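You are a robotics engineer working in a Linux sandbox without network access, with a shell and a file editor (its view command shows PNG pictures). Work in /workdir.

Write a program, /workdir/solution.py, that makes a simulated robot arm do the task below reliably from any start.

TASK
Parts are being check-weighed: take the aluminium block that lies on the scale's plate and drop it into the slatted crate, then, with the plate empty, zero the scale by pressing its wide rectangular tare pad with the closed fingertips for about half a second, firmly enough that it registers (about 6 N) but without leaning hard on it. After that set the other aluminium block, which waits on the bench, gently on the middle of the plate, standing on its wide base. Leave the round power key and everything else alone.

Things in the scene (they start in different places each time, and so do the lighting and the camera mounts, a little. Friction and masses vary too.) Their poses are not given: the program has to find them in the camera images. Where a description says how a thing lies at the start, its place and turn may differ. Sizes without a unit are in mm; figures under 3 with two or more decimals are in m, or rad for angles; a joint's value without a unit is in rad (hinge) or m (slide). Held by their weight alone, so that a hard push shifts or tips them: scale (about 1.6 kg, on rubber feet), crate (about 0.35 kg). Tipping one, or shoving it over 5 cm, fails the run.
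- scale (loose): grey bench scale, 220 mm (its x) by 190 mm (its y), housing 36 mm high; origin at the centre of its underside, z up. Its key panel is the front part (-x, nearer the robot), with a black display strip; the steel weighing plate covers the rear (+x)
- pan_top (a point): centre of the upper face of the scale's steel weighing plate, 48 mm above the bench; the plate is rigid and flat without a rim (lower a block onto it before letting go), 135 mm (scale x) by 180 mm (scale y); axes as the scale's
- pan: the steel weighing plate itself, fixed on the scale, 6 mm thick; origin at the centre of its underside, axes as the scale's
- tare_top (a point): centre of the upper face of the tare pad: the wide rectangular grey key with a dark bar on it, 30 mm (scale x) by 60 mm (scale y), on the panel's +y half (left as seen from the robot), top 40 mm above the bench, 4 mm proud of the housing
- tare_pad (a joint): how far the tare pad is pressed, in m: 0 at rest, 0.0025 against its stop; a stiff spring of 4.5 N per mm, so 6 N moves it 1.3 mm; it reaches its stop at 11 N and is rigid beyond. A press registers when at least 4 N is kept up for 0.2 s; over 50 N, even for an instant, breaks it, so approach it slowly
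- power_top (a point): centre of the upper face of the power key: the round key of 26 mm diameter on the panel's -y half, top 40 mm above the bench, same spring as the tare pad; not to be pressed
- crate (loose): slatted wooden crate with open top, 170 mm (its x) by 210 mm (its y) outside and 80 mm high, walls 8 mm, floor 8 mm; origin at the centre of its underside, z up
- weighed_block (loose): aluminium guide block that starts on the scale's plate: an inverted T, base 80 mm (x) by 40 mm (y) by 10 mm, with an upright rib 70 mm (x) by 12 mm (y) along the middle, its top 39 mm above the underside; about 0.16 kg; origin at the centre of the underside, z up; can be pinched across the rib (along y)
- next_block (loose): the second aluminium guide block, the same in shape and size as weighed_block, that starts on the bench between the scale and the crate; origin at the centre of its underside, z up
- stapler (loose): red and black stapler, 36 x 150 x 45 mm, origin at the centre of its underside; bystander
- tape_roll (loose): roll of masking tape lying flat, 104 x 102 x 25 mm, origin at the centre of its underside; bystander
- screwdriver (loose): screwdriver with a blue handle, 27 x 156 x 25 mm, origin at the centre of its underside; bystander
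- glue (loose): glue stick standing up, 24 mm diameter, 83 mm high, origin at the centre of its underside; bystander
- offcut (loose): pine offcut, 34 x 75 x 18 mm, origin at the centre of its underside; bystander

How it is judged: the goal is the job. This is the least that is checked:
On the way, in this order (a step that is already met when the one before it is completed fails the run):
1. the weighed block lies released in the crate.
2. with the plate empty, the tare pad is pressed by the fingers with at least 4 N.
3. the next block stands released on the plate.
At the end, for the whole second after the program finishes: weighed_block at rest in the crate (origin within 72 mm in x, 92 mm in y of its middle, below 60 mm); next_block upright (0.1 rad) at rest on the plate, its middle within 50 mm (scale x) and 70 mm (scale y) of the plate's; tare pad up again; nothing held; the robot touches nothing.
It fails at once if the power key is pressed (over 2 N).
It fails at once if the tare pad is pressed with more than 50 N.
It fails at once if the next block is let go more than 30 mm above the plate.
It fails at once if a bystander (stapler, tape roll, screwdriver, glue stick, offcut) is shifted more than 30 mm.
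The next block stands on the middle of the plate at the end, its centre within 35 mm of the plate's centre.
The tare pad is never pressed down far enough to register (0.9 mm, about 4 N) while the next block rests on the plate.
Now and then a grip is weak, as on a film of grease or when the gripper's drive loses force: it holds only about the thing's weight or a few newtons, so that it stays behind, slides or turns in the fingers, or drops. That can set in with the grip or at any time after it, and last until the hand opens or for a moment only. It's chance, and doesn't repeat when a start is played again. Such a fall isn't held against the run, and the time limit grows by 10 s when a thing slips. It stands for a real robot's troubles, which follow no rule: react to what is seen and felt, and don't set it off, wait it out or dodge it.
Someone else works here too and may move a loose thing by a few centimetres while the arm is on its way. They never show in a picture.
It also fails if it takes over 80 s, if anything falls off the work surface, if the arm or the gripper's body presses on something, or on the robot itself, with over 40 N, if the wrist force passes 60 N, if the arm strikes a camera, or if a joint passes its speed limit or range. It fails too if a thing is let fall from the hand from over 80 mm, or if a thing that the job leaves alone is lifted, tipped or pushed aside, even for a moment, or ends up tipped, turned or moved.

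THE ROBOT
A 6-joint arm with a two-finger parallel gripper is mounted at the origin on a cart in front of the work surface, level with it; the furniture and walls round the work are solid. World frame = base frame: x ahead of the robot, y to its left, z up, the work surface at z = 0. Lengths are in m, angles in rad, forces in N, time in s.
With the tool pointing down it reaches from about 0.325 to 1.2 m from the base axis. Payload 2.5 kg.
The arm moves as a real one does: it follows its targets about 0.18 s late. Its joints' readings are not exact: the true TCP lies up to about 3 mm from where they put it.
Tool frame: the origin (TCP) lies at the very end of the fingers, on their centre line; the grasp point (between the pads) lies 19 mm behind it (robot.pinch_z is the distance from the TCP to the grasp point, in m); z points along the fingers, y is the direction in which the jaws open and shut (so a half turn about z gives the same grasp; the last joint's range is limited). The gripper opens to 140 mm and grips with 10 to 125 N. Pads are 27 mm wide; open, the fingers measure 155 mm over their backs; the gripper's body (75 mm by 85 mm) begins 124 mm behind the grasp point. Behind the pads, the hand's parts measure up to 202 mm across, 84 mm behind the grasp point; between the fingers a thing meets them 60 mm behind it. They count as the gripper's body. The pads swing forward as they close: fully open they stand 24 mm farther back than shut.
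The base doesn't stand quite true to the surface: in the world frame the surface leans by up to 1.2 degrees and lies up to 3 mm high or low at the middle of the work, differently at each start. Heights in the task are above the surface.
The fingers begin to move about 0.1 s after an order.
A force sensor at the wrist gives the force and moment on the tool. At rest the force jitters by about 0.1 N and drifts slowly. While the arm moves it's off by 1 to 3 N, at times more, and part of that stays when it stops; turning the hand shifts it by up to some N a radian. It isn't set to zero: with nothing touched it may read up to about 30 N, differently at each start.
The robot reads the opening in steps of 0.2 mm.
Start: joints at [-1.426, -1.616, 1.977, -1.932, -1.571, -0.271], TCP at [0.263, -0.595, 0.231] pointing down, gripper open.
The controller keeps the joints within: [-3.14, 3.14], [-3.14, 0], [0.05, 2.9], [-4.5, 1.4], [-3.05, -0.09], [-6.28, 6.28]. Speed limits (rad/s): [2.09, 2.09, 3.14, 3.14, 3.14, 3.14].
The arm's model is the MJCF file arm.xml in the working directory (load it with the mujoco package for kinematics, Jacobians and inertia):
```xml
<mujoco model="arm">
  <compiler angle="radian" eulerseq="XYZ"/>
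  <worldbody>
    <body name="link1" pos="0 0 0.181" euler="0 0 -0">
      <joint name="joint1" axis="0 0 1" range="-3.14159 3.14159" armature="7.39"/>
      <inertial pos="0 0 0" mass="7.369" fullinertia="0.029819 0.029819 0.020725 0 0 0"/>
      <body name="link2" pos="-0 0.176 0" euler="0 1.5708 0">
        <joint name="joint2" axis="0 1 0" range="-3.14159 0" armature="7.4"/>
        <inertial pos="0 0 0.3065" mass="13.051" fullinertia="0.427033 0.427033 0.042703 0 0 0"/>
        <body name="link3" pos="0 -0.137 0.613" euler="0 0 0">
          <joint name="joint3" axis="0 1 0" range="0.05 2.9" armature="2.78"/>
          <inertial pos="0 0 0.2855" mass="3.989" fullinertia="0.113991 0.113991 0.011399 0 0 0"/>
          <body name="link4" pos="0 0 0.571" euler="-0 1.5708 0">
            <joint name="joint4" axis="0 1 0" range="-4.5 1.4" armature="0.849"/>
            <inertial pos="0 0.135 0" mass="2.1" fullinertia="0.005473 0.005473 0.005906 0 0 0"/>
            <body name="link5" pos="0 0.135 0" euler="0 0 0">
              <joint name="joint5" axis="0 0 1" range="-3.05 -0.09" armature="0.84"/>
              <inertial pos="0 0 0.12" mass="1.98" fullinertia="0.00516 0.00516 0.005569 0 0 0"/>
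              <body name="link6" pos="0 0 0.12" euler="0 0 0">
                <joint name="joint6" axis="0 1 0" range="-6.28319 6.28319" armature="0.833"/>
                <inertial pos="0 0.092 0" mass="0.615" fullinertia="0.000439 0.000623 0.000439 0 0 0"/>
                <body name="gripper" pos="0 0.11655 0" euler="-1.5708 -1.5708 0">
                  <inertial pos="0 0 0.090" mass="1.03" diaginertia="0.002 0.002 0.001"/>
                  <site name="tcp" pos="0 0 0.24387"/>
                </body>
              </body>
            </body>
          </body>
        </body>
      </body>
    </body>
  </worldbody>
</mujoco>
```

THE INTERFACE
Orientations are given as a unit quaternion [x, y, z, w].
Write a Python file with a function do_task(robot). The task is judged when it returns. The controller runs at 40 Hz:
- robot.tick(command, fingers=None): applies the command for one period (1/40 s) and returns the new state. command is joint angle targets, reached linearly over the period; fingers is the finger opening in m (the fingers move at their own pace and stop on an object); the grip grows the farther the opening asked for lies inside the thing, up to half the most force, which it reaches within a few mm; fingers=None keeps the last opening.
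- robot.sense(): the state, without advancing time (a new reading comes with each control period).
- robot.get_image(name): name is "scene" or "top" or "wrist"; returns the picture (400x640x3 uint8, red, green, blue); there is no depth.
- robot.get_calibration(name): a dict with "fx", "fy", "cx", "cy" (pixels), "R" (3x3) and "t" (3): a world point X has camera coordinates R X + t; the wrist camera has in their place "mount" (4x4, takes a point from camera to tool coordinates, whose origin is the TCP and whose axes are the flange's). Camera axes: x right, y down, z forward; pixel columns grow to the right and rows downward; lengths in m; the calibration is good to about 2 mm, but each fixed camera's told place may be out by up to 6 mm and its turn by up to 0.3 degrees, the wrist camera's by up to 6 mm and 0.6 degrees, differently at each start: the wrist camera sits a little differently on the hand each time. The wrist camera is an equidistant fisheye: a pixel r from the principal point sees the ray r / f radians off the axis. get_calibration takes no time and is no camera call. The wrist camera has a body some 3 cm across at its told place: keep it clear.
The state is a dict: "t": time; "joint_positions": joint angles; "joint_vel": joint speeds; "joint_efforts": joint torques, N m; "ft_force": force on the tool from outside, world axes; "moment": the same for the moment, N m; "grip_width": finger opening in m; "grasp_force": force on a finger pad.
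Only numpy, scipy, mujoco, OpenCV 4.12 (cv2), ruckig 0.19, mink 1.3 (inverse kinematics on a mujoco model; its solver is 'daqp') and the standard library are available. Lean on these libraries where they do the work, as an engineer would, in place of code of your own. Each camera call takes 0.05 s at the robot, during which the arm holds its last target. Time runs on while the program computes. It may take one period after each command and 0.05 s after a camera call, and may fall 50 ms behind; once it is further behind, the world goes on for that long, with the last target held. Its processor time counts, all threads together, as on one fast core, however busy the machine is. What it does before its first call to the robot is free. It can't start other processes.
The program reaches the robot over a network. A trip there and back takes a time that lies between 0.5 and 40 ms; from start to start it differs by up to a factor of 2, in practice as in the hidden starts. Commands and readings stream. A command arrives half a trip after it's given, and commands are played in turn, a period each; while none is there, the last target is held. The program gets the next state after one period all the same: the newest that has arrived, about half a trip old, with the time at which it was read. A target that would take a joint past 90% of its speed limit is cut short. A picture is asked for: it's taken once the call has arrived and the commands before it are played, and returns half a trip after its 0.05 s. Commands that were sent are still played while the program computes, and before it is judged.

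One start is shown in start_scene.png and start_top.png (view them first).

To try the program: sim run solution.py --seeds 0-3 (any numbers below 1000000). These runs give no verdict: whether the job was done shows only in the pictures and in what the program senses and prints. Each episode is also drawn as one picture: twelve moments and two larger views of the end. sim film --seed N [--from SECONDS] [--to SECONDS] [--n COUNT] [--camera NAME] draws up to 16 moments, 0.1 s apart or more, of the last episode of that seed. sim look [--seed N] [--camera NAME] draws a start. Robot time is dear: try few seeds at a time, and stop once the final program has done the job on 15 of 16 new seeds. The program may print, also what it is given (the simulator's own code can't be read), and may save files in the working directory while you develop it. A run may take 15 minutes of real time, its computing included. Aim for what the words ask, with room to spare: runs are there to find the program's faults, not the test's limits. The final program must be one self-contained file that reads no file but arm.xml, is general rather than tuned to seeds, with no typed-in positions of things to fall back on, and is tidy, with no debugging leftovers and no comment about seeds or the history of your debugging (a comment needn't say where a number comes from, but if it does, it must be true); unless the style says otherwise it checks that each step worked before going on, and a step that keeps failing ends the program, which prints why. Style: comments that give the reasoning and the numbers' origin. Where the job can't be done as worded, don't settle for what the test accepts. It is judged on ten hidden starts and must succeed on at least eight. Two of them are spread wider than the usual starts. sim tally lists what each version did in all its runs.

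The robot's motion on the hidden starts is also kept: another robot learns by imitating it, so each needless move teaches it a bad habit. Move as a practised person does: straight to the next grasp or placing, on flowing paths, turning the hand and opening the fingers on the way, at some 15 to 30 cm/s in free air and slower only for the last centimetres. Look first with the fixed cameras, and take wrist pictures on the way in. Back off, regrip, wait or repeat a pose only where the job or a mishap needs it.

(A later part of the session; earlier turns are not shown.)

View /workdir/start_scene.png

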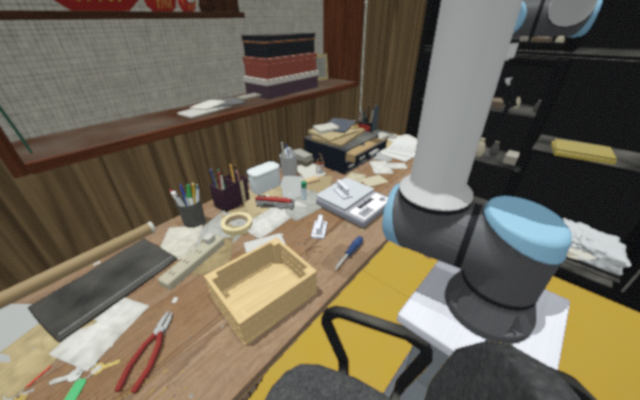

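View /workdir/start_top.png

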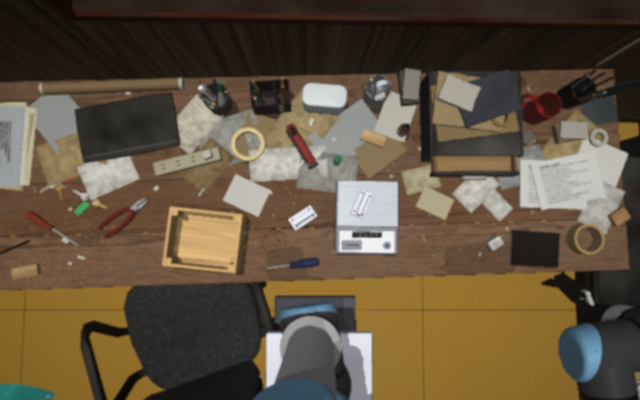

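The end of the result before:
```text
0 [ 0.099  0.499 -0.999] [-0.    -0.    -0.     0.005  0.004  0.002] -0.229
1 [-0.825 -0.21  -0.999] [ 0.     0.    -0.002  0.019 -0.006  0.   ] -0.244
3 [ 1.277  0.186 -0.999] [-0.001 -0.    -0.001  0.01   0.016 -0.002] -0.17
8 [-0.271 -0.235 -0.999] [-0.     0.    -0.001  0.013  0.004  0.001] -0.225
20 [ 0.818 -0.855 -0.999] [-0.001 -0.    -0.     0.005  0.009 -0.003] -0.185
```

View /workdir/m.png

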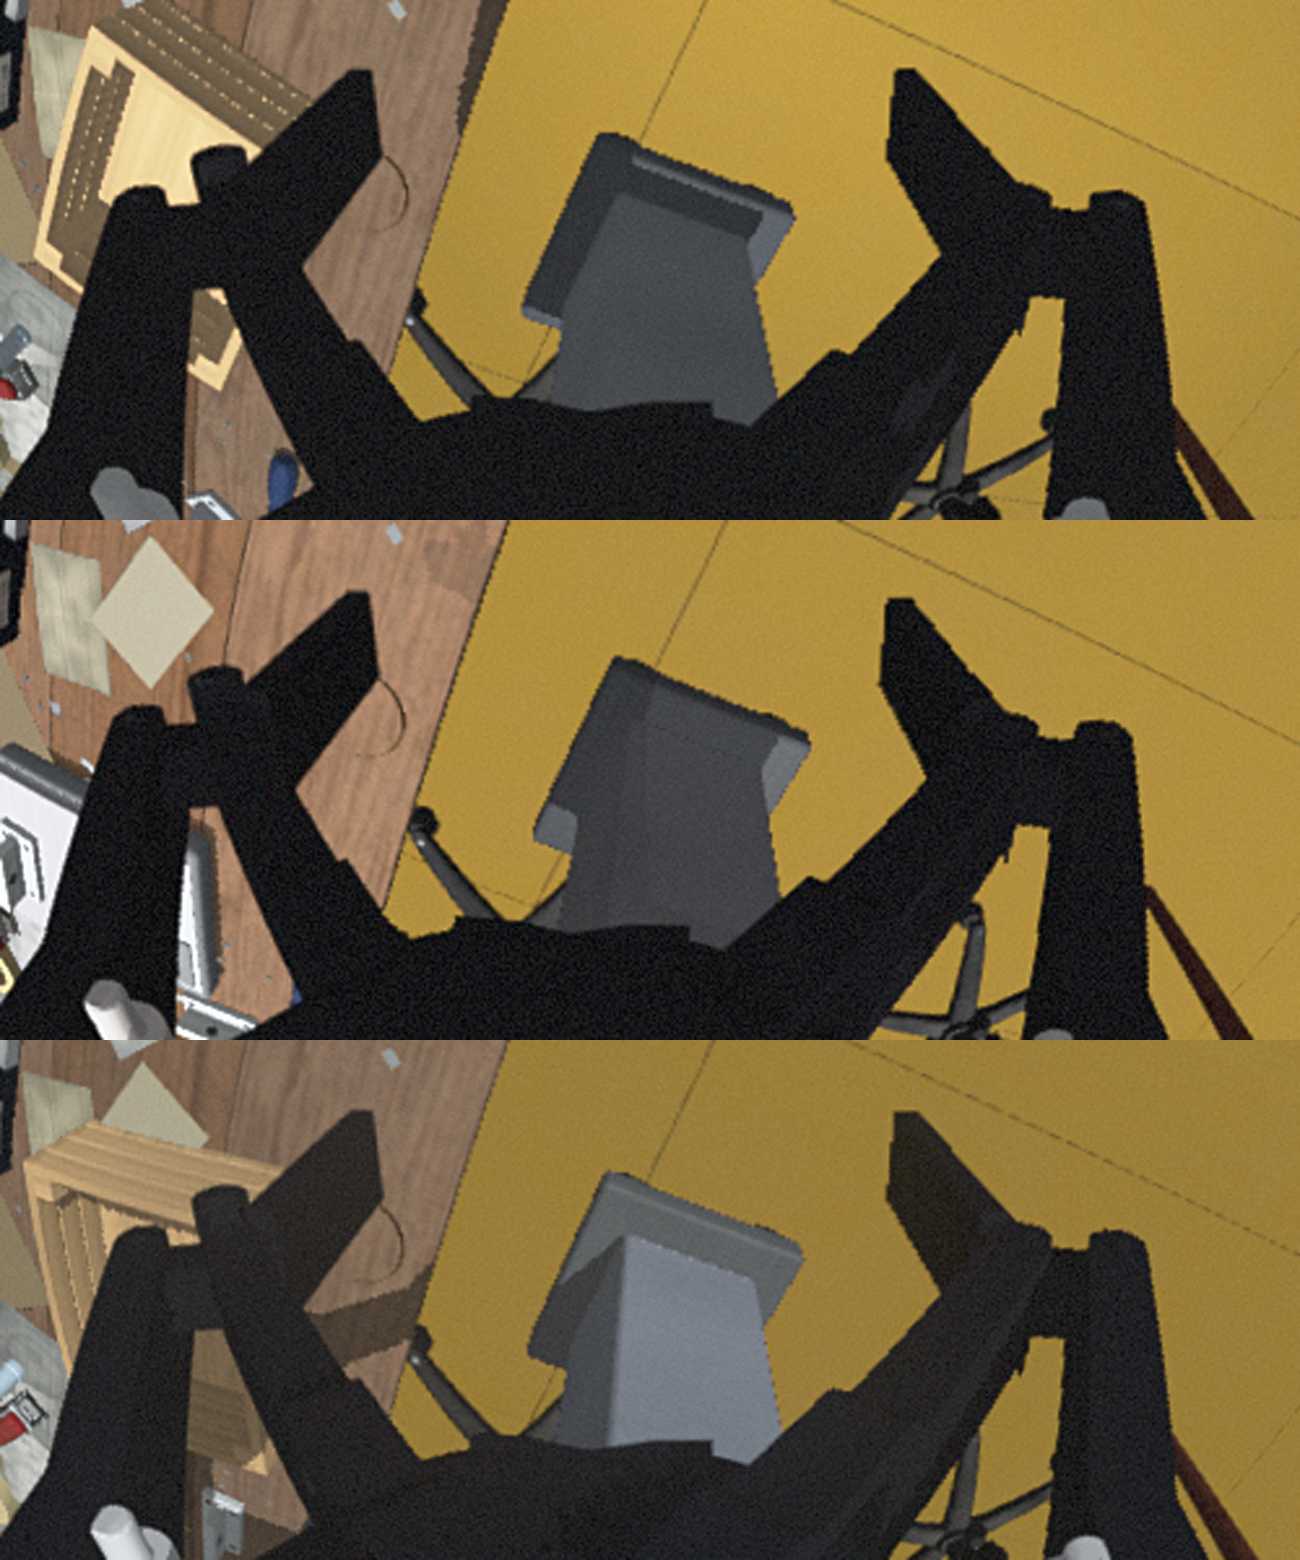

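```bash
cd /workdir; cat > vis.py <<'E'
import itertools
import cv2
import numpy as np
from scipy.spatial.transform import Rotation
cv2.setNumThreads(1)
X, Y, Z = np.eye(3)
CORNERS = np.array(list(itertools.product((-1.0, 1.0), repeat=3)))

def frame(position=(0, 0, 0), rotation=np.eye(3)):
    pose = np.eye(4)
    pose[:3, :3], pose[:3, 3] = rotation, position
    return pose

def turn(rotation_vector):
    return cv2.Rodrigues(np.asarray(rotation_vector, float))[0]

def apply(pose, points):
    return np.asarray(points) @ pose[:3, :3].T + pose[:3, 3]

def unit(v):
    return v / (np.linalg.norm(v, axis=-1, keepdims=True) + 1e-12)

def box(x, y, z):
    """(centre, half size) of the box with these ranges, given in mm."""
    ranges = np.array([x, y, z]) / 1000
    return ranges.mean(1), np.ptp(ranges, axis=1) / 2

def setback(opening):
    return 0.1 * (0.9988 - np.sqrt(1 - (opening / 0.2 - 0.05) ** 2))

def hand_boxes(opening):
    h, s = 500 * opening, 1000 * setback(opening)
    parts = [box((-38, 38), (-64, 64), (-244, -143))]
    for side in (-1, 1):
        parts += [box((-13.5, 13.5), (side * h, side * (h + 8)), (-s - 66, -s)),
                  box((-13.5, 13.5), (side * h, side * (h + 16)), (-s - 66, -s - 42)),
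                  box((-19, 19), (side * h, side * (h + 32)), (-s - 92, -s - 66)),
                  box((-19, 19), (side * h / 2, side * (h / 2 + 58)), (-143, -s - 92))]
    return parts

class Shape:
    def __init__(self, tint, spacing, level):
        self.tint, self.spacing, self.level = np.float32([tint]), spacing, level
        self.rows, self.solids = np.zeros((0, 17)), []

    def line(self, start, end, inward, normal, neighbour, shade=1.0, beside=1.0):
        count = max(2, round(np.linalg.norm(end - start) / self.spacing))
        for k in (np.arange(count) + 0.5) / count:
            self.rows = np.vstack([self.rows, np.r_[start + k * (end - start), unit(end - start), inward, normal, neighbour, shade, beside]])

    def face(self, solid, normal, shade=1.0, beside=1.0, flat=False, footed=False):
        centre, half = solid
        for out in np.vstack([np.eye(3), -np.eye(3)]):
            if out @ normal == 0:
                middle, along = centre + half * (normal + out), half * np.cross(normal, out)
                neighbour = normal if flat else Z if footed and out[2] < 0 else out
                self.line(middle - along, middle + along, -out, normal, neighbour, shade, beside)

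    def disc(self, centre, radius, normal, shade, beside=1.0, count=8):
        u = np.roll(normal, 1)
        for angle in np.arange(count) * 2 * np.pi / count:
            out = turn(normal * angle) @ u
            self.rows = np.vstack([self.rows, np.r_[(np.array(centre) + radius * out) / 1000, np.cross(normal, out), -out, normal, normal, shade, beside]])

    def edges(self, pose, eye):
        rotation = pose[:3, :3]
        eye = (eye - pose[:3, 3]) @ rotation
        point, tangent, inward, normal, neighbour = (self.rows[:, k:k + 3] for k in range(0, 15, 3))
        sight = unit(eye - point)
        seen, both = (sight * normal).sum(1) > 0.1, (sight * neighbour).sum(1) > 0.1
        light = lambda n: 0.4 + 0.6 * np.maximum(n @ rotation[2], 0)
        contrast = np.log(self.rows[:, 15] * light(normal) / np.where(both, self.rows[:, 16] * light(neighbour), 0.6))
        painted = (normal == neighbour).all(1)
        seen &= np.where(both & ~painted, contrast > 0.15, abs(contrast) > 0.15)
        for centre, half in self.solids:
            hits = (centre - point + np.array([-1, 1])[:, None, None] * (half - 2e-4)) / (sight + 1e-9)
            enter, leave = hits.min(0).max(1), hits.max(0).min(1)
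            seen &= (leave < enter) | (leave < 0)
        return (apply(pose, point[seen]), tangent[seen] @ rotation.T,
                (inward * np.sign(contrast)[:, None])[seen] @ rotation.T, np.minimum(abs(contrast[seen]), 0.9))

BASE, RIB = box((-40, 40), (-20, 20), (0, 10)), box((-35, 35), (-6, 6), (10, 39))
def block_shape():
    shape = Shape((0, 0.4, 0.6), 0.006, 0.015)
    shape.solids = [BASE, RIB]
    for normal in (X, -X, Y, -Y, Z):
        shape.face(BASE, normal)
        shape.face(RIB, normal, footed=True)
    shape.face(BASE, -Z)
    for side in (-1, 1):
        shape.disc((0, 6 * side, 25), 4.5, side * Y, 0.5, count=6)
        for end in (-1, 1):
            shape.disc((30 * end, 13.5 * side, 10), 3, Z, 0.35)
    return shape

PLATE = box((-27.5, 107.5), (-90, 90), (42, 48))
def scale_shape():
    shape = Shape((0.3, 0.3, 0.4), 0.008, 0.038)
    shape.solids = [PLATE]
    shape.face(PLATE, Z, 0.85)
    shape.face(box((-106, -43), (-83, 83), (36, 36.5)), Z, 1, 0.6, flat=True)
    shape.face(box((-63, -46), (-45, 45), (36, 37)), Z, 0.2, 1, flat=True)
    shape.face(box((-100, -70), (17, 77), (36, 40)), Z, 0.6, 1, flat=True)
    shape.disc((-85, -58, 40), 13, Z, 0.6, count=12)
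    shape.disc((-85, -58, 40), 4, Z, 0.25, 0.6, count=6)
    return shape

def crate_shape():
    shape = Shape((1.0, 0.5, -0.8), 0.008, 0.080)
    shape.face(box((-85, 85), (-105, 105), (0, 80)), Z)
    for out, reach, length in ((X, 0.077, 0.080), (Y, 0.097, 0.060)):
        for side in (-1, 1):
            middle, along = side * reach * out + 0.08 * Z, length * np.cross(Z, out)
            if 1: shape.line(middle - along, middle + along, side * out, Z, -side * out)
    return shape

def finger_shape():
    shape = Shape((0.5, 0.5, 0), 0.003, 0)
    for side in (-1, 1):
        corner = lambda x, y, z: np.array([x, side * y, z]) / 1000
        for start, end, inward in ((corner(13.5, 70.5, -24), corner(13.5, 77, -24), -Z),
                                   (corner(11, 70, -24), corner(-11, 70, -24), side * Y),
                                   (corner(-13.5, 70, -27), corner(-13.5, 70, -50), X),
                                   (corner(13.5, 77.5, -27), corner(13.5, 77.5, -50), -side * Y)):
            shape.line(start, end, inward, -Z, -Z, 0.2)
    return shape
BLOCK, SCALE, CRATE, FINGERS = block_shape(), scale_shape(), crate_shape(), finger_shape()

class View:
    def __init__(self, image, lens, pose):
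        self.image, self.lens, self.pose, self.eye = image, lens, pose, pose[:3, 3]
        self.free = np.zeros(image.shape[:2], np.uint8)
        self.free[2:-2, 2:-2] = 1
        self.tones = {}

    def project(self, points):
        p, lens = (points - self.eye) @ self.pose[:3, :3], self.lens
        if "mount" in lens:
            radius = np.hypot(p[..., 0], p[..., 1]) + 1e-12
            gain = np.arctan2(radius, p[..., 2]) / radius
        else:
            gain = 1 / p[..., 2]
        return p[..., :2] * gain[..., None] * (lens["fx"], lens["fy"]) + (lens["cx"], lens["cy"])

    def hide(self, pose, boxes):
        for centre, half in boxes:
            outline = cv2.convexHull(np.int32(self.project(apply(pose, centre + CORNERS * half))))
            cv2.fillConvexPoly(self.free, outline, 0)
            cv2.polylines(self.free, [outline], True, 0, 5)

    def tone(self, shape):
        if shape not in self.tones:
            grey = cv2.GaussianBlur(cv2.transform(np.float32(self.image), shape.tint), (5, 5), 0.7)
            self.tones[shape] = cv2.log(np.maximum(grey, 0) + 15)
        return self.tones[shape]

    def sample(self, layer, pixels):
        return cv2.remap(layer, np.float32(pixels), None, cv2.INTER_LINEAR, borderMode=cv2.BORDER_REPLICATE)

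    def search(self, shape, pose, reach, turns, cell, count):
        origin = pose[:3, 3]
        level = apply(pose, shape.level * Z)[2]
        layouts = []
        for angle in turns:
            turned = frame(origin, turn(angle * Z) @ pose[:3, :3])
            point, tangent, bright, weight = shape.edges(turned, self.eye)
            flat = [self.eye[:2] + (p - self.eye)[:, :2] * ((level - self.eye[2]) / (p - self.eye)[:, 2:])
                    for p in (point, point + 1e-4 * tangent, point + 1e-4 * bright)]
            normal = across(*flat)
            layouts.append((turned, np.int32(np.round((flat[0] - origin[:2]) / cell)),
                            np.int32(np.round(np.arctan2(normal[:, 1], normal[:, 0]) * 8 / np.pi)) % 16, np.float32(weight / weight.sum())))
        margin = max(abs(layout[1]).max() for layout in layouts)
        steps = np.int32(np.ceil(np.broadcast_to(reach, 2) / cell))
        grid = np.meshgrid(*(origin[k] + cell * np.arange(-steps[k] - margin, steps[k] + margin + 1) for k in (0, 1)), [level], indexing="ij")
        pixels = self.project(np.concatenate(grid, -1))
        tone, hidden = self.sample(self.tone(shape), pixels), self.sample(self.free, pixels) == 0
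        slope = np.stack([cv2.Sobel(tone, -1, 0, 1), cv2.Sobel(tone, -1, 1, 0)]) / 8
        slope /= np.hypot(*slope) + 0.03
        votes = []
        for angle in np.arange(16) * np.pi / 8:
            vote = np.maximum(float(np.cos(angle)) * slope[0] + float(np.sin(angle)) * slope[1], 0) ** 2
            vote = 0.5 * vote + 0.5 * cv2.dilate(vote, None)
            vote[hidden] = 0.15
            votes.append(vote)
        windows = np.lib.stride_tricks.sliding_window_view(np.array(votes), 2 * steps + 1, axis=(1, 2))
        scores = np.array([np.tensordot(weight, windows[bins, cells[:, 0] + margin, cells[:, 1] + margin], 1)
                           for _, cells, bins, weight in layouts])
        found = []
        for _ in range(count):
            k, i, j = np.unravel_index(scores.argmax(), scores.shape)
            found.append((scores[k,i,j], frame(np.r_[(np.array([i, j]) - steps) * cell, 0]) @ layouts[k][0]))
            scores[max(k - 1, 0):k + 2, max(i - 4, 0):i + 5, max(j - 4, 0):j + 5] = 0
        return found

    def fit(self, shape, pose, spread, reaches=(5, 3, 2, 2), pivot=None):
        """spread: prior sigma (x, y, z, rx, ry, rz) world"""
        prior, total = np.diag(1 / np.square(spread)), np.zeros(6)
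        for reach in reaches:
            point, tangent, bright, weight = shape.edges(pose, self.eye)
            pixel, *nudged = self.project(point + 1e-4 * np.array(np.broadcast_arrays(0, tangent, bright, X, Y, Z)))
            normal = across(pixel, *nudged[:2])
            offsets = np.arange(-reach - 1, reach + 1.1, 0.5)
            profile = self.sample(self.tone(shape), pixel[:, None] + offsets[:, None] * normal[:, None])
            free = self.sample(self.free, pixel[:, None])[:, 0] > 0
            slope = profile[:, 2:] - profile[:, :-2]
            ...
def across(point, along, bright):
    normal = unit((along - point)[:, ::-1] * (1, -1))
    return normal * np.sign(((bright - point) * normal).sum(1, keepdims=True))
E
cat > t1.py <<'E'
from vis import *
import pickle,time
L=pickle.load(open('looks.pkl','rb'))
def draw(im,v,shape,pose,col,s=1,o=(0,0)):
    for p in (v.project(shape.edges(pose,v.eye)[0])-o+.5)*s-.5: cv2.circle(im,tuple(np.int32(np.round(p))),0 if s<3 else 1,col,-1)
ims=[];res=[]
for k,(im,c) in enumerate(L):
    v=View(im,c,np.linalg.inv(frame(c['t'],c['R'])))
    t=time.process_time()
    S=v.search(SCALE,frame((.58,0,0)),(.24,.5),np.arange(-.7,.71,.07),.004,2)
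    t1=time.process_time()
    C=v.search(CRATE,frame((.58,0,0)),(.24,.5),np.arange(-np.pi/2,np.pi/2,.07),.004,2)
    t2=time.process_time()
    s,cr=S[0][1],C[0][1]
    print(k,np.round([S[0][0],S[1][0],C[0][0],C[1][0],t1-t,t2-t1],2),np.round(s[:2,3],3),round(np.arctan2(s[1,0],s[0,0]),2),np.round(cr[:2,3],3),round(np.arctan2(cr[1,0],cr[0,0]),2))
    o=im[110:310,140:500,::-1].copy(); draw(o,v,SCALE,s,(0,0,255),1,(140,110)); draw(o,v,CRATE,cr,(255,0,0),1,(140,110)); ims.append(o); res.append((s,cr))
pickle.dump(res,open('coarse.pkl','wb'))
cv2.imwrite('m.png',np.vstack([np.hstack(ims[i:i+5]) for i in range(0,45,5)]))
E
python3 t1.py
```

```text
0 [0.67 0.56 0.57 0.39 0.6  0.98] [ 0.476 -0.208] -0.28 [0.504 0.344] 0.11
1 [0.69 0.51 0.66 0.46 0.78 1.52] [0.488 0.344] -0.07 [ 0.452 -0.3  ] 0.04
2 [0.68 0.5  0.59 0.43 0.71 1.43] [ 0.528 -0.168] -0.21 [0.444 0.16 ] -0.24
3 [0.64 0.49 0.62 0.42 0.66 1.11] [0.484 0.292] 0.07 [ 0.492 -0.316] -0.17
4 [0.65 0.47 0.6  0.41 0.68 1.44] [ 0.5 -0.3] -0.21 [0.576 0.116] -0.17
5 [0.64 0.5  0.59 0.42 0.8  1.55] [0.468 0.32 ] -0.07 [ 0.496 -0.24 ] -0.24
6 [0.65 0.46 0.6  0.43 0.7  1.01] [ 0.604 -0.152] -0.07 [0.476 0.32 ] -0.1
7 [0.67 0.53 0.6  0.41 0.6  0.99] [ 0.464 -0.276] 0.0 [0.424 0.184] 0.04
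8 [0.6  0.45 0.58 0.42 0.83 1.3 ] [ 0.56  -0.084] 0.14 [0.5   0.228] -0.03
9 [0.66 0.47 0.62 0.49 0.7  1.09] [0.512 0.332] 0.14 [ 0.508 -0.276] 0.18
10 [0.62 0.51 0.54 0.37 0.81 0.88] [ 0.52  -0.248] -0.21 [0.452 0.28 ] 0.18
11 [0.72 0.51 0.59 0.49 0.68 1.33] [ 0.46  -0.332] -0.14 [0.42  0.212] 0.18
12 [0.66 0.49 0.58 0.42 0.61 1.09] [0.516 0.132] -0.14 [ 0.444 -0.26 ] -0.17
13 [0.69 0.53 0.61 0.43 0.87 1.15] [0.44  0.344] -0.14 [ 0.52 -0.26] -0.24
14 [0.63 0.52 0.61 0.46 0.68 1.15] [0.48  0.224] 0.14 [ 0.528 -0.228] 0.11
15 [0.61 0.5  0.57 0.39 0.69 1.29] [0.476 0.232] -0.07 [ 0.452 -0.304] -0.1
16 [0.65 0.49 0.66 0.48 0.78 1.08] [ 0.516 -0.264] -0.21 [0.48 0.26] -0.24
17 [0.66 0.52 0.67 0.48 0.87 1.  ] [ 0.484 -0.34 ] 0.0 [0.48  0.292] -0.1
18 [0.65 0.49 0.54 0.39 0.84 1.34] [0.508 0.28 ] -0.21 [ 0.44 -0.28] 0.04
19 [0.67 0.49 0.54 0.39 0.69 1.15] [0.508 0.24 ] -0.21 [ 0.416 -0.164] 0.04
20 [0.68 0.51 0.42 0.38 0.74 1.19] [0.444 0.288] 0.0 [ 0.492 -0.268] 0.25
21 [0.66 0.46 0.65 0.47 0.83 1.12] [ 0.628 -0.168] -0.21 [0.496 0.328] -0.17
22 [0.6  0.46 0.57 0.4  1.03 0.83] [0.544 0.144] -0.21 [ 0.436 -0.12 ] 0.25
23 [0.66 0.51 0.65 0.49 0.59 1.51] [ 0.6   -0.164] -0.21 [0.496 0.352] -0.17
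24 [0.62 0.45 0.6  0.45 0.81 1.35] [0.448 0.308] 0.0 [ 0.444 -0.284] -0.24
25 [0.7  0.51 0.67 0.49 0.83 0.99] [ 0.532 -0.18 ] -0.07 [0.428 0.268] 0.11
26 [0.67 0.46 0.6  0.42 0.7  1.29] [ 0.6   -0.172] 0.07 [0.524 0.268] -0.24
27 [0.68 0.5  0.62 0.44 0.86 1.28] [0.512 0.28 ] -0.07 [ 0.472 -0.24 ] -0.17
28 [0.66 0.49 0.63 0.43 0.82 1.14] [ 0.596 -0.196] 0.21 [0.492 0.328] 0.18
29 [0.69 0.53 0.55 0.41 0.58 1.19] [ 0.572 -0.128] -0.14 [0.452 0.328] -0.03
30 [0.71 0.57 0.65 0.48 0.84 1.46] [ 0.536 -0.18 ] 0.07 [0.484 0.324] -0.17
31 [0.66 0.49 0.63 0.5  0.92 1.16] [0.552 0.168] -0.07 [ 0.488 -0.232] -0.24
32 [0.64 0.49 0.56 0.38 0.66 1.04] [ 0.596 -0.196] 0.07 [0.448 0.288] -0.1
33 [0.68 0.5  0.64 0.46 0.71 1.22] [ 0.456 -0.248] 0.14 [0.5   0.328] 0.04
34 [0.66 0.46 0.61 0.42 0.89 1.27] [ 0.44 -0.3 ] 0.07 [0.52  0.348] 0.18
35 [0.62 0.47 0.57 0.42 0.87 0.91] [0.46 0.26] 0.21 [ 0.484 -0.268] 0.18
36 [0.68 0.51 0.61 0.41 0.58 1.07] [ 0.488 -0.172] -0.07 [0.496 0.232] 0.18
37 [0.68 0.47 0.61 0.42 0.87 1.15] [ 0.484 -0.316] 0.07 [0.488 0.276] 0.04
38 [0.69 0.48 0.58 0.45 0.76 1.22] [ 0.488 -0.196] 0.07 [0.516 0.276] -0.03
39 [0.65 0.48 0.6  0.44 0.54 1.16] [0.464 0.312] -0.07 [ 0.504 -0.12 ] -0.17
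40 [0.6  0.44 0.61 0.42 0.67 1.16] [0.524 0.172] -0.21 [ 0.48 -0.26] -0.1
41 [0.69 0.51 0.66 0.44 0.81 1.25] [ 0.52 -0.2 ] 0.14 [0.524 0.268] 0.04
42 [0.67 0.49 0.65 0.47 0.71 1.23] [ 0.452 -0.344] 0.07 [0.488 0.268] 0.11
43 [0.6  0.44 0.55 0.41 0.59 1.16] [ 0.484 -0.228] -0.21 [0.528 0.264] -0.24
44 [0.69 0.54 0.68 0.48 0.85 1.24] [ 0.548 -0.148] 0.21 [0.496 0.224] -0.1
45 [0.7  0.51 0.65 0.45 0.84 1.18] [ 0.448 -0.336] 0.14 [0.416 0.32 ] 0.04
46 [0.65 0.49 0.64 0.5  0.61 1.04] [ 0.456 -0.244] 0.07 [0.52  0.324] 0.11
47 [0.65 0.48 0.63 0.44 0.63 1.23] [ 0.508 -0.308] -0.21 [0.544 0.24 ] 0.18
```

```bash
cd /workdir; python3 - <<'E'
s=open('vis.py').read()
a=s.index("        votes = []"); b=s.index("def across")
s=s[:a]+'''        votes = []
        for angle in np.arange(16) * np.pi / 8:
            vote = np.uint8(100 * np.maximum(float(np.cos(angle)) * slope[0] + float(np.sin(angle)) * slope[1], 0) ** 2)
            vote += cv2.dilate(vote, None)
            vote[hidden] = 30
            votes.append(vote)
        windows = np.lib.stride_tricks.sliding_window_view(np.array(votes), 2 * steps + 1, axis=(1, 2))
        scores = np.array([windows[bins, cells[:, 0] + margin, cells[:, 1] + margin].sum(0, dtype=np.uint16) / (200 * len(bins))
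                           for _, cells, bins in layouts])
        found = []
        for _ in range(count):
            k, i, j = np.unravel_index(scores.argmax(), scores.shape)
            found.append((scores[k,i,j], frame(np.r_[(np.array([i, j]) - steps) * cell, 0]) @ layouts[k][0]))
            scores[max(k - 1, 0):k + 2, max(i - 4, 0):i + 5, max(j - 4, 0):j + 5] = 0
        return found

    def match(self, shape, pose, reach):
        point, tangent, bright, weight = shape.edges(pose, self.eye)
        pixel, *nudged = self.project(point + 1e-4 * np.array(np.broadcast_arrays(0, tangent, bright, X, Y, Z)))
        normal = across(pixel, *nudged[:2])
        offsets = np.arange(-reach - 1, reach + 1.1, 0.5)
        profile = self.sample(self.tone(shape), pixel[:, None] + offsets[:, None] * normal[:, None])
        slope = profile[:, 2:] - profile[:, :-2]
        before, middle, after = slope[:, :-2], slope[:, 1:-1], slope[:, 2:]
        peak = (middle >= before) & (middle > after) & (middle > 0)
        strength = peak * middle / (abs(middle) + 0.05)
        best = np.arange(len(point)), (strength * np.exp(-0.5 * (offsets[2:-2] / reach) ** 2)).argmax(1)
        miss = offsets[2:-2][best[1]] + 0.25 * np.clip((after - before)[best] / ((2 * middle - before - after)[best] + 1e-9), -1, 1)
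        push = np.stack([((p - pixel) * normal).sum(1) for p in nudged[2:]], 1) / 1e-4
        free = self.sample(self.free, pixel[:, None])[:, 0] > 0
        return np.c_[push, np.cross(point - pose[:3, 3], push)], miss, strength[best] * free, free, weight

    def fit(self, shape, pose, spread, reaches=(5, 3, 2, 2)):
        prior, moved = np.diag(1 / np.square(spread)), np.zeros(6)
        for reach in reaches:
            jacobian, miss, strength, free, weight = self.match(shape, pose, reach)
            step = np.zeros(6)
            for _ in range(3):
                trust = strength ** 2 / (1 + ((miss - jacobian @ step) / (0.3 * reach)) ** 2) ** 2
                step = np.linalg.solve(prior + (jacobian.T * trust) @ jacobian, (jacobian.T * trust) @ miss - prior @ moved)
            moved += step
            pose = frame(pose[:3, 3] + step[:3], turn(step[3:]) @ pose[:3, :3])
        agree = strength * np.exp(-0.5 * (miss - jacobian @ step) ** 2)
        return (agree @ weight) / max(free @ weight, 0.6 * weight.sum()), pose

'''+s[b:]
s=s.replace(" % 16, np.float32(weight / weight.sum())))"," % 16))")
s=s.replace("np.array(np.broadcast_arrays(0, tangent","np.array(np.broadcast_arrays(0.0, tangent")
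open('vis.py','w').write(s)
E
cat > t1.py <<'E'
from vis import *
import pickle,time
np.set_printoptions(precision=3,suppress=True,linewidth=200)
L=pickle.load(open('looks.pkl','rb'))
def draw(im,v,shape,pose,col,s=1,o=(0,0)):
    for p in (v.project(shape.edges(pose,v.eye)[0])-o+.5)*s-.5: cv2.circle(im,tuple(np.int32(np.round(p))),0 if s<3 else 1,col,-1)
yaw=lambda s:np.arctan2(s[1,0],s[0,0])
def find(v,shape,pose,reach,turns,cell,count,spread):
    return sorted([(*v.fit(shape,p,spread),s) for s,p in v.search(shape,pose,reach,turns,cell,count)],key=lambda f:-f[0])
if __name__=='__main__':
  ims=[];res=[]; old=pickle.load(open('coarse.pkl','rb'))
  sp=(.02,.02,1e-4,1e-4,1e-4,.2)
  for k,(im,c) in enumerate(L):
    v=View(im,c,np.linalg.inv(frame(c['t'],c['R'])))
    t=time.process_time()
    S=find(v,SCALE,frame((.58,0,0)),(.24,.5),np.arange(-.8,.81,.1),.006,2,sp)
    C=find(v,CRATE,frame((.58,0,0)),(.24,.5),np.arange(-np.pi/2,np.pi/2,.1),.006,2,sp)
    t1=time.process_time()
    s,cr=S[0][1],C[0][1]
    T=np.arange(18)*np.pi/18
    W=find(v,BLOCK,s@frame((.04,0,.048)),(.05,.07),T,.002,4,sp)
    lo,hi=sorted((s[1,3],cr[1,3]))
    N=find(v,BLOCK,frame((.58,(lo+hi)/2,0)),(.22,(hi-lo)/2-.07),T,.0025,6,sp)
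    t2=time.process_time()
    print(k,np.round([S[0][0],C[0][0],t1-t,t2-t1,np.abs(s-old[k][0]).max(),np.abs(cr-old[k][1]).max()],2),np.round([w[0] for w in W],2),np.round([w[0] for w in N],2),np.round([w[2] for w in N],2),N[0][1][:2,3])
    o=im[110:310,140:500,::-1].copy(); draw(o,v,SCALE,s,(0,0,255),1,(140,110)); draw(o,v,CRATE,cr,(255,0,0),1,(140,110))
    for b in (W[0][1],N[0][1]):
        cv2.polylines(o,[np.int32(v.project(apply(b,[[-.048,-.028,.01],[.048,-.028,.01],[.048,.028,.01],[-.048,.028,.01]]))-(139.5,109.5))],True,(0,160,0))
    ims.append(o); res.append((s,cr,W[0][1],N[0][1]))
  pickle.dump(res,open('fine.pkl','wb'))
  cv2.imwrite('m.png',np.vstack([np.hstack(ims[i:i+5]) for i in range(0,45,5)]))
E
python3 t1.py
```

View /workdir/m.png

```text
0 [0.56 0.56 0.15 0.18 0.04 0.01] [0.37 0.17 0.16 0.13] [0.4  0.28 0.26 0.24 0.23 0.23] [0.43 0.29 0.32 0.32 0.29 0.3 ] [ 0.52  -0.046]
1 [0.57 0.64 0.11 0.13 0.   0.  ] [0.37 0.25 0.15 0.15] [0.41 0.4  0.35 0.34 0.31 0.24] [0.39 0.47 0.32 0.33 0.32 0.33] [ 0.527 -0.121]
2 [0.53 0.54 0.09 0.11 0.   0.03] [0.37 0.2  0.13 0.11] [0.39 0.31 0.29 0.27 0.25 0.25] [0.28 0.27 0.28 0.27 0.31 0.31] [0.642 0.062]
3 [0.5  0.64 0.09 0.12 0.03 0.  ] [0.38 0.18 0.18 0.15] [0.31 0.21 0.2  0.2  0.2  0.19] [0.39 0.29 0.3  0.3  0.29 0.29] [0.431 0.102]
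4 [0.55 0.6  0.1  0.1  0.01 0.  ] [0.34 0.17 0.17 0.13] [0.37 0.25 0.21 0.18 0.18 0.16] [0.33 0.29 0.26 0.27 0.26 0.26] [ 0.629 -0.071]
5 [0.55 0.59 0.09 0.12 0.04 0.01] [0.32 0.14 0.14 0.14] [0.38 0.29 0.26 0.24 0.22 0.22] [0.43 0.31 0.31 0.33 0.31 0.31] [ 0.528 -0.046]
6 [0.55 0.58 0.09 0.11 0.   0.02] [0.33 0.12 0.11 0.1 ] [0.35 0.24 0.22 0.21 0.21 0.2 ] [0.27 0.25 0.25 0.25 0.29 0.3 ] [0.653 0.132]
7 [0.6  0.62 0.1  0.11 0.04 0.02] [0.39 0.24 0.19 0.17] [0.36 0.25 0.23 0.23 0.22 0.2 ] [0.4  0.31 0.31 0.3  0.3  0.3 ] [ 0.517 -0.045]
8 [0.49 0.55 0.14 0.1  0.02 0.04] [0.19 0.19 0.11 0.11] [0.39 0.28 0.28 0.24 0.23 0.23] [0.39 0.3  0.3  0.28 0.28 0.29] [0.433 0.065]
9 [0.52 0.6  0.09 0.11 0.   0.02] [0.37 0.36 0.17 0.16] [0.41 0.38 0.28 0.28 0.25 0.21] [0.42 0.3  0.33 0.33 0.32 0.31] [ 0.45 -0.05]
10 [0.52 0.59 0.09 0.12 0.02 0.02] [0.22 0.2  0.18 0.16] [0.35 0.26 0.25 0.24 0.19 0.19] [0.41 0.28 0.3  0.3  0.31 0.29] [0.52  0.048]
11 [0.51 0.53 0.09 0.11 0.01 0.02] [0.26 0.24 0.2  0.2 ] [0.42 0.29 0.27 0.24 0.23 0.22] [0.48 0.33 0.35 0.34 0.33 0.32] [0.465 0.034]
12 [0.55 0.6  0.1  0.11 0.02 0.03] [0.19 0.18 0.15 0.14] [0.26 0.24 0.24 0.22 0.19 0.18] [0.36 0.28 0.27 0.31 0.28 0.28] [ 0.488 -0.08 ]
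13 [0.56 0.62 0.13 0.12 0.   0.01] [0.4  0.15 0.14 0.14] [0.35 0.28 0.27 0.25 0.23 0.22] [0.4  0.31 0.28 0.28 0.28 0.29] [0.582 0.103]
14 [0.49 0.61 0.1  0.11 0.02 0.01] [0.38 0.2  0.15 0.1 ] [0.26 0.25 0.25 0.24 0.24 0.24] [0.27 0.27 0.27 0.31 0.27 0.29] [0.701 0.024]
15 [0.52 0.61 0.09 0.12 0.01 0.02] [0.18 0.14 0.12 0.12] [0.41 0.4  0.26 0.25 0.25 0.2 ] [0.37 0.39 0.29 0.27 0.29 0.31] [0.469 0.09 ]
16 [0.55 0.63 0.11 0.12 0.01 0.01] [0.36 0.21 0.16 0.15] [0.42 0.31 0.29 0.27 0.25 0.25] [0.45 0.31 0.3  0.31 0.32 0.31] [ 0.505 -0.031]
17 [0.61 0.62 0.1  0.12 0.03 0.01] [0.4  0.28 0.25 0.16] [0.41 0.35 0.3  0.29 0.28 0.23] [0.49 0.33 0.33 0.33 0.33 0.31] [ 0.556 -0.096]
18 [0.54 0.61 0.09 0.13 0.   0.  ] [0.4  0.2  0.18 0.16] [0.36 0.33 0.29 0.24 0.23 0.22] [0.42 0.31 0.3  0.33 0.29 0.31] [ 0.451 -0.067]
19 [0.57 0.58 0.1  0.1  0.02 0.02] [0.36 0.15 0.13 0.13] [0.42 0.3  0.27 0.25 0.2  0.2 ] [0.37 0.26 0.26 0.27 0.28 0.25] [ 0.611 -0.059]
20 [0.52 0.4  0.14 0.12 0.01 0.03] [0.24 0.23 0.23 0.2 ] [0.41 0.26 0.26 0.25 0.23 0.2 ] [0.37 0.28 0.3  0.29 0.29 0.31] [0.438 0.021]
21 [0.57 0.65 0.09 0.1  0.01 0.02] [0.37 0.37 0.26 0.23] [0.45 0.35 0.32 0.31 0.25 0.16] [0.4  0.29 0.29 0.28 0.3  0.32] [0.587 0.068]
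22 [0.5  0.59 0.11 0.1  0.03 0.01] [0.13 0.13 0.12 0.12] [0.26 0.26 0.26 0.23 0.22 0.2 ] [0.25 0.23 0.26 0.25 0.24 0.26] [ 0.356 -0.034]
23 [0.54 0.63 0.09 0.11 0.02 0.03] [0.4  0.21 0.19 0.18] [0.41 0.29 0.27 0.25 0.24 0.23] [0.44 0.33 0.32 0.34 0.3  0.31] [0.46  0.067]
24 [0.52 0.61 0.11 0.15 0.   0.03] [0.33 0.33 0.14 0.13] [0.4  0.28 0.25 0.24 0.24 0.2 ] [0.41 0.28 0.28 0.29 0.29 0.29] [ 0.495 -0.044]
25 [0.58 0.55 0.1  0.12 0.   0.05] [0.35 0.2  0.15 0.14] [0.43 0.31 0.27 0.24 0.23 0.19] [0.45 0.31 0.31 0.32 0.32 0.32] [0.526 0.079]
26 [0.55 0.59 0.09 0.11 0.   0.03] [0.13 0.12 0.11 0.1 ] [0.3  0.28 0.22 0.22 0.2  0.15] [0.38 0.28 0.3  0.3  0.28 0.31] [ 0.517 -0.018]
27 [0.55 0.59 0.12 0.16 0.02 0.02] [0.35 0.17 0.14 0.14] [0.39 0.24 0.24 0.24 0.24 0.22] [0.31 0.34 0.29 0.28 0.28 0.28] [0.64  0.078]
28 [0.57 0.57 0.14 0.17 0.03 0.01] [0.34 0.23 0.16 0.13] [0.38 0.28 0.27 0.24 0.24 0.22] [0.44 0.33 0.3  0.32 0.31 0.32] [0.499 0.002]
29 [0.57 0.56 0.09 0.13 0.02 0.04] [0.15 0.14 0.12 0.11] [0.32 0.25 0.25 0.23 0.22 0.2 ] [0.39 0.3  0.31 0.31 0.31 0.34] [0.525 0.111]
30 [0.58 0.61 0.1  0.11 0.02 0.02] [0.31 0.17 0.16 0.12] [0.43 0.27 0.25 0.25 0.24 0.16] [0.38 0.29 0.29 0.33 0.29 0.33] [0.415 0.114]
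31 [0.53 0.58 0.1  0.11 0.01 0.03] [0.29 0.18 0.11 0.1 ] [0.45 0.31 0.29 0.28 0.23 0.22] [0.43 0.32 0.29 0.29 0.29 0.28] [0.579 0.003]
32 [0.58 0.59 0.09 0.11 0.04 0.02] [0.17 0.15 0.12 0.11] [0.36 0.26 0.22 0.22 0.21 0.17] [0.38 0.3  0.3  0.31 0.28 0.29] [0.446 0.095]
33 [0.59 0.61 0.11 0.15 0.   0.03] [0.35 0.26 0.23 0.22] [0.4  0.34 0.34 0.25 0.24 0.23] [0.42 0.32 0.32 0.33 0.3  0.3 ] [0.524 0.084]
34 [0.59 0.58 0.09 0.12 0.   0.01] [0.29 0.21 0.2  0.12] [0.43 0.3  0.25 0.25 0.23 0.22] [0.41 0.3  0.29 0.31 0.29 0.3 ] [ 0.55  -0.044]
35 [0.56 0.65 0.1  0.13 0.02 0.02] [0.33 0.19 0.15 0.12] [0.3  0.27 0.25 0.24 0.23 0.19] [0.38 0.29 0.29 0.28 0.28 0.3 ] [ 0.513 -0.059]
36 [0.58 0.56 0.12 0.11 0.03 0.01] [0.34 0.13 0.12 0.11] [0.39 0.31 0.22 0.19 0.17 0.17] [0.31 0.29 0.27 0.3  0.25 0.29] [0.662 0.083]
37 [0.55 0.57 0.1  0.12 0.01 0.02] [0.4  0.17 0.16 0.16] [0.37 0.25 0.24 0.22 0.21 0.2 ] [0.37 0.31 0.32 0.28 0.29 0.31] [ 0.435 -0.04 ]
38 [0.6  0.59 0.09 0.11 0.   0.04] [0.32 0.24 0.23 0.2 ] [0.4  0.27 0.26 0.22 0.2  0.18] [0.36 0.27 0.27 0.28 0.29 0.3 ] [0.608 0.064]
39 [0.52 0.63 0.09 0.11 0.03 0.03] [0.16 0.14 0.14 0.14] [0.36 0.29 0.29 0.27 0.26 0.24] [0.4  0.28 0.29 0.3  0.29 0.28] [0.454 0.083]
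40 [0.53 0.64 0.09 0.1  0.02 0.01] [0.36 0.24 0.21 0.19] [0.43 0.3  0.29 0.26 0.26 0.24] [0.43 0.29 0.29 0.29 0.3  0.29] [ 0.558 -0.07 ]
41 [0.57 0.59 0.1  0.1  0.03 0.01] [0.38 0.26 0.24 0.12] [0.37 0.28 0.27 0.25 0.23 0.22] [0.4  0.28 0.29 0.31 0.28 0.29] [0.531 0.038]
42 [0.61 0.59 0.1  0.11 0.03 0.04] [0.35 0.19 0.19 0.18] [0.39 0.29 0.27 0.26 0.26 0.22] [0.44 0.32 0.29 0.3  0.29 0.28] [0.599 0.053]
43 [0.48 0.6  0.11 0.1  0.01 0.03] [0.37 0.19 0.18 0.16] [0.4  0.36 0.3  0.27 0.26 0.24] [0.39 0.31 0.3  0.29 0.28 0.3 ] [0.42  0.106]
44 [0.56 0.59 0.09 0.1  0.02 0.03] [0.41 0.23 0.21 0.2 ] [0.38 0.26 0.24 0.24 0.23 0.23] [0.29 0.28 0.33 0.26 0.28 0.27] [ 0.692 -0.051]
45 [0.52 0.59 0.1  0.12 0.04 0.  ] [0.44 0.28 0.22 0.18] [0.43 0.37 0.28 0.26 0.26 0.23] [0.47 0.33 0.31 0.32 0.32 0.3 ] [0.571 0.074]
46 [0.57 0.6  0.1  0.12 0.01 0.02] [0.21 0.21 0.18 0.16] [0.39 0.28 0.26 0.24 0.23 0.23] [0.39 0.31 0.3  0.3  0.33 0.29] [0.437 0.012]
47 [0.54 0.55 0.1  0.11 0.02 0.  ] [0.38 0.19 0.18 0.15] [0.39 0.27 0.26 0.25 0.25 0.18] [0.41 0.29 0.32 0.3  0.29 0.29] [0.556 0.065]
```

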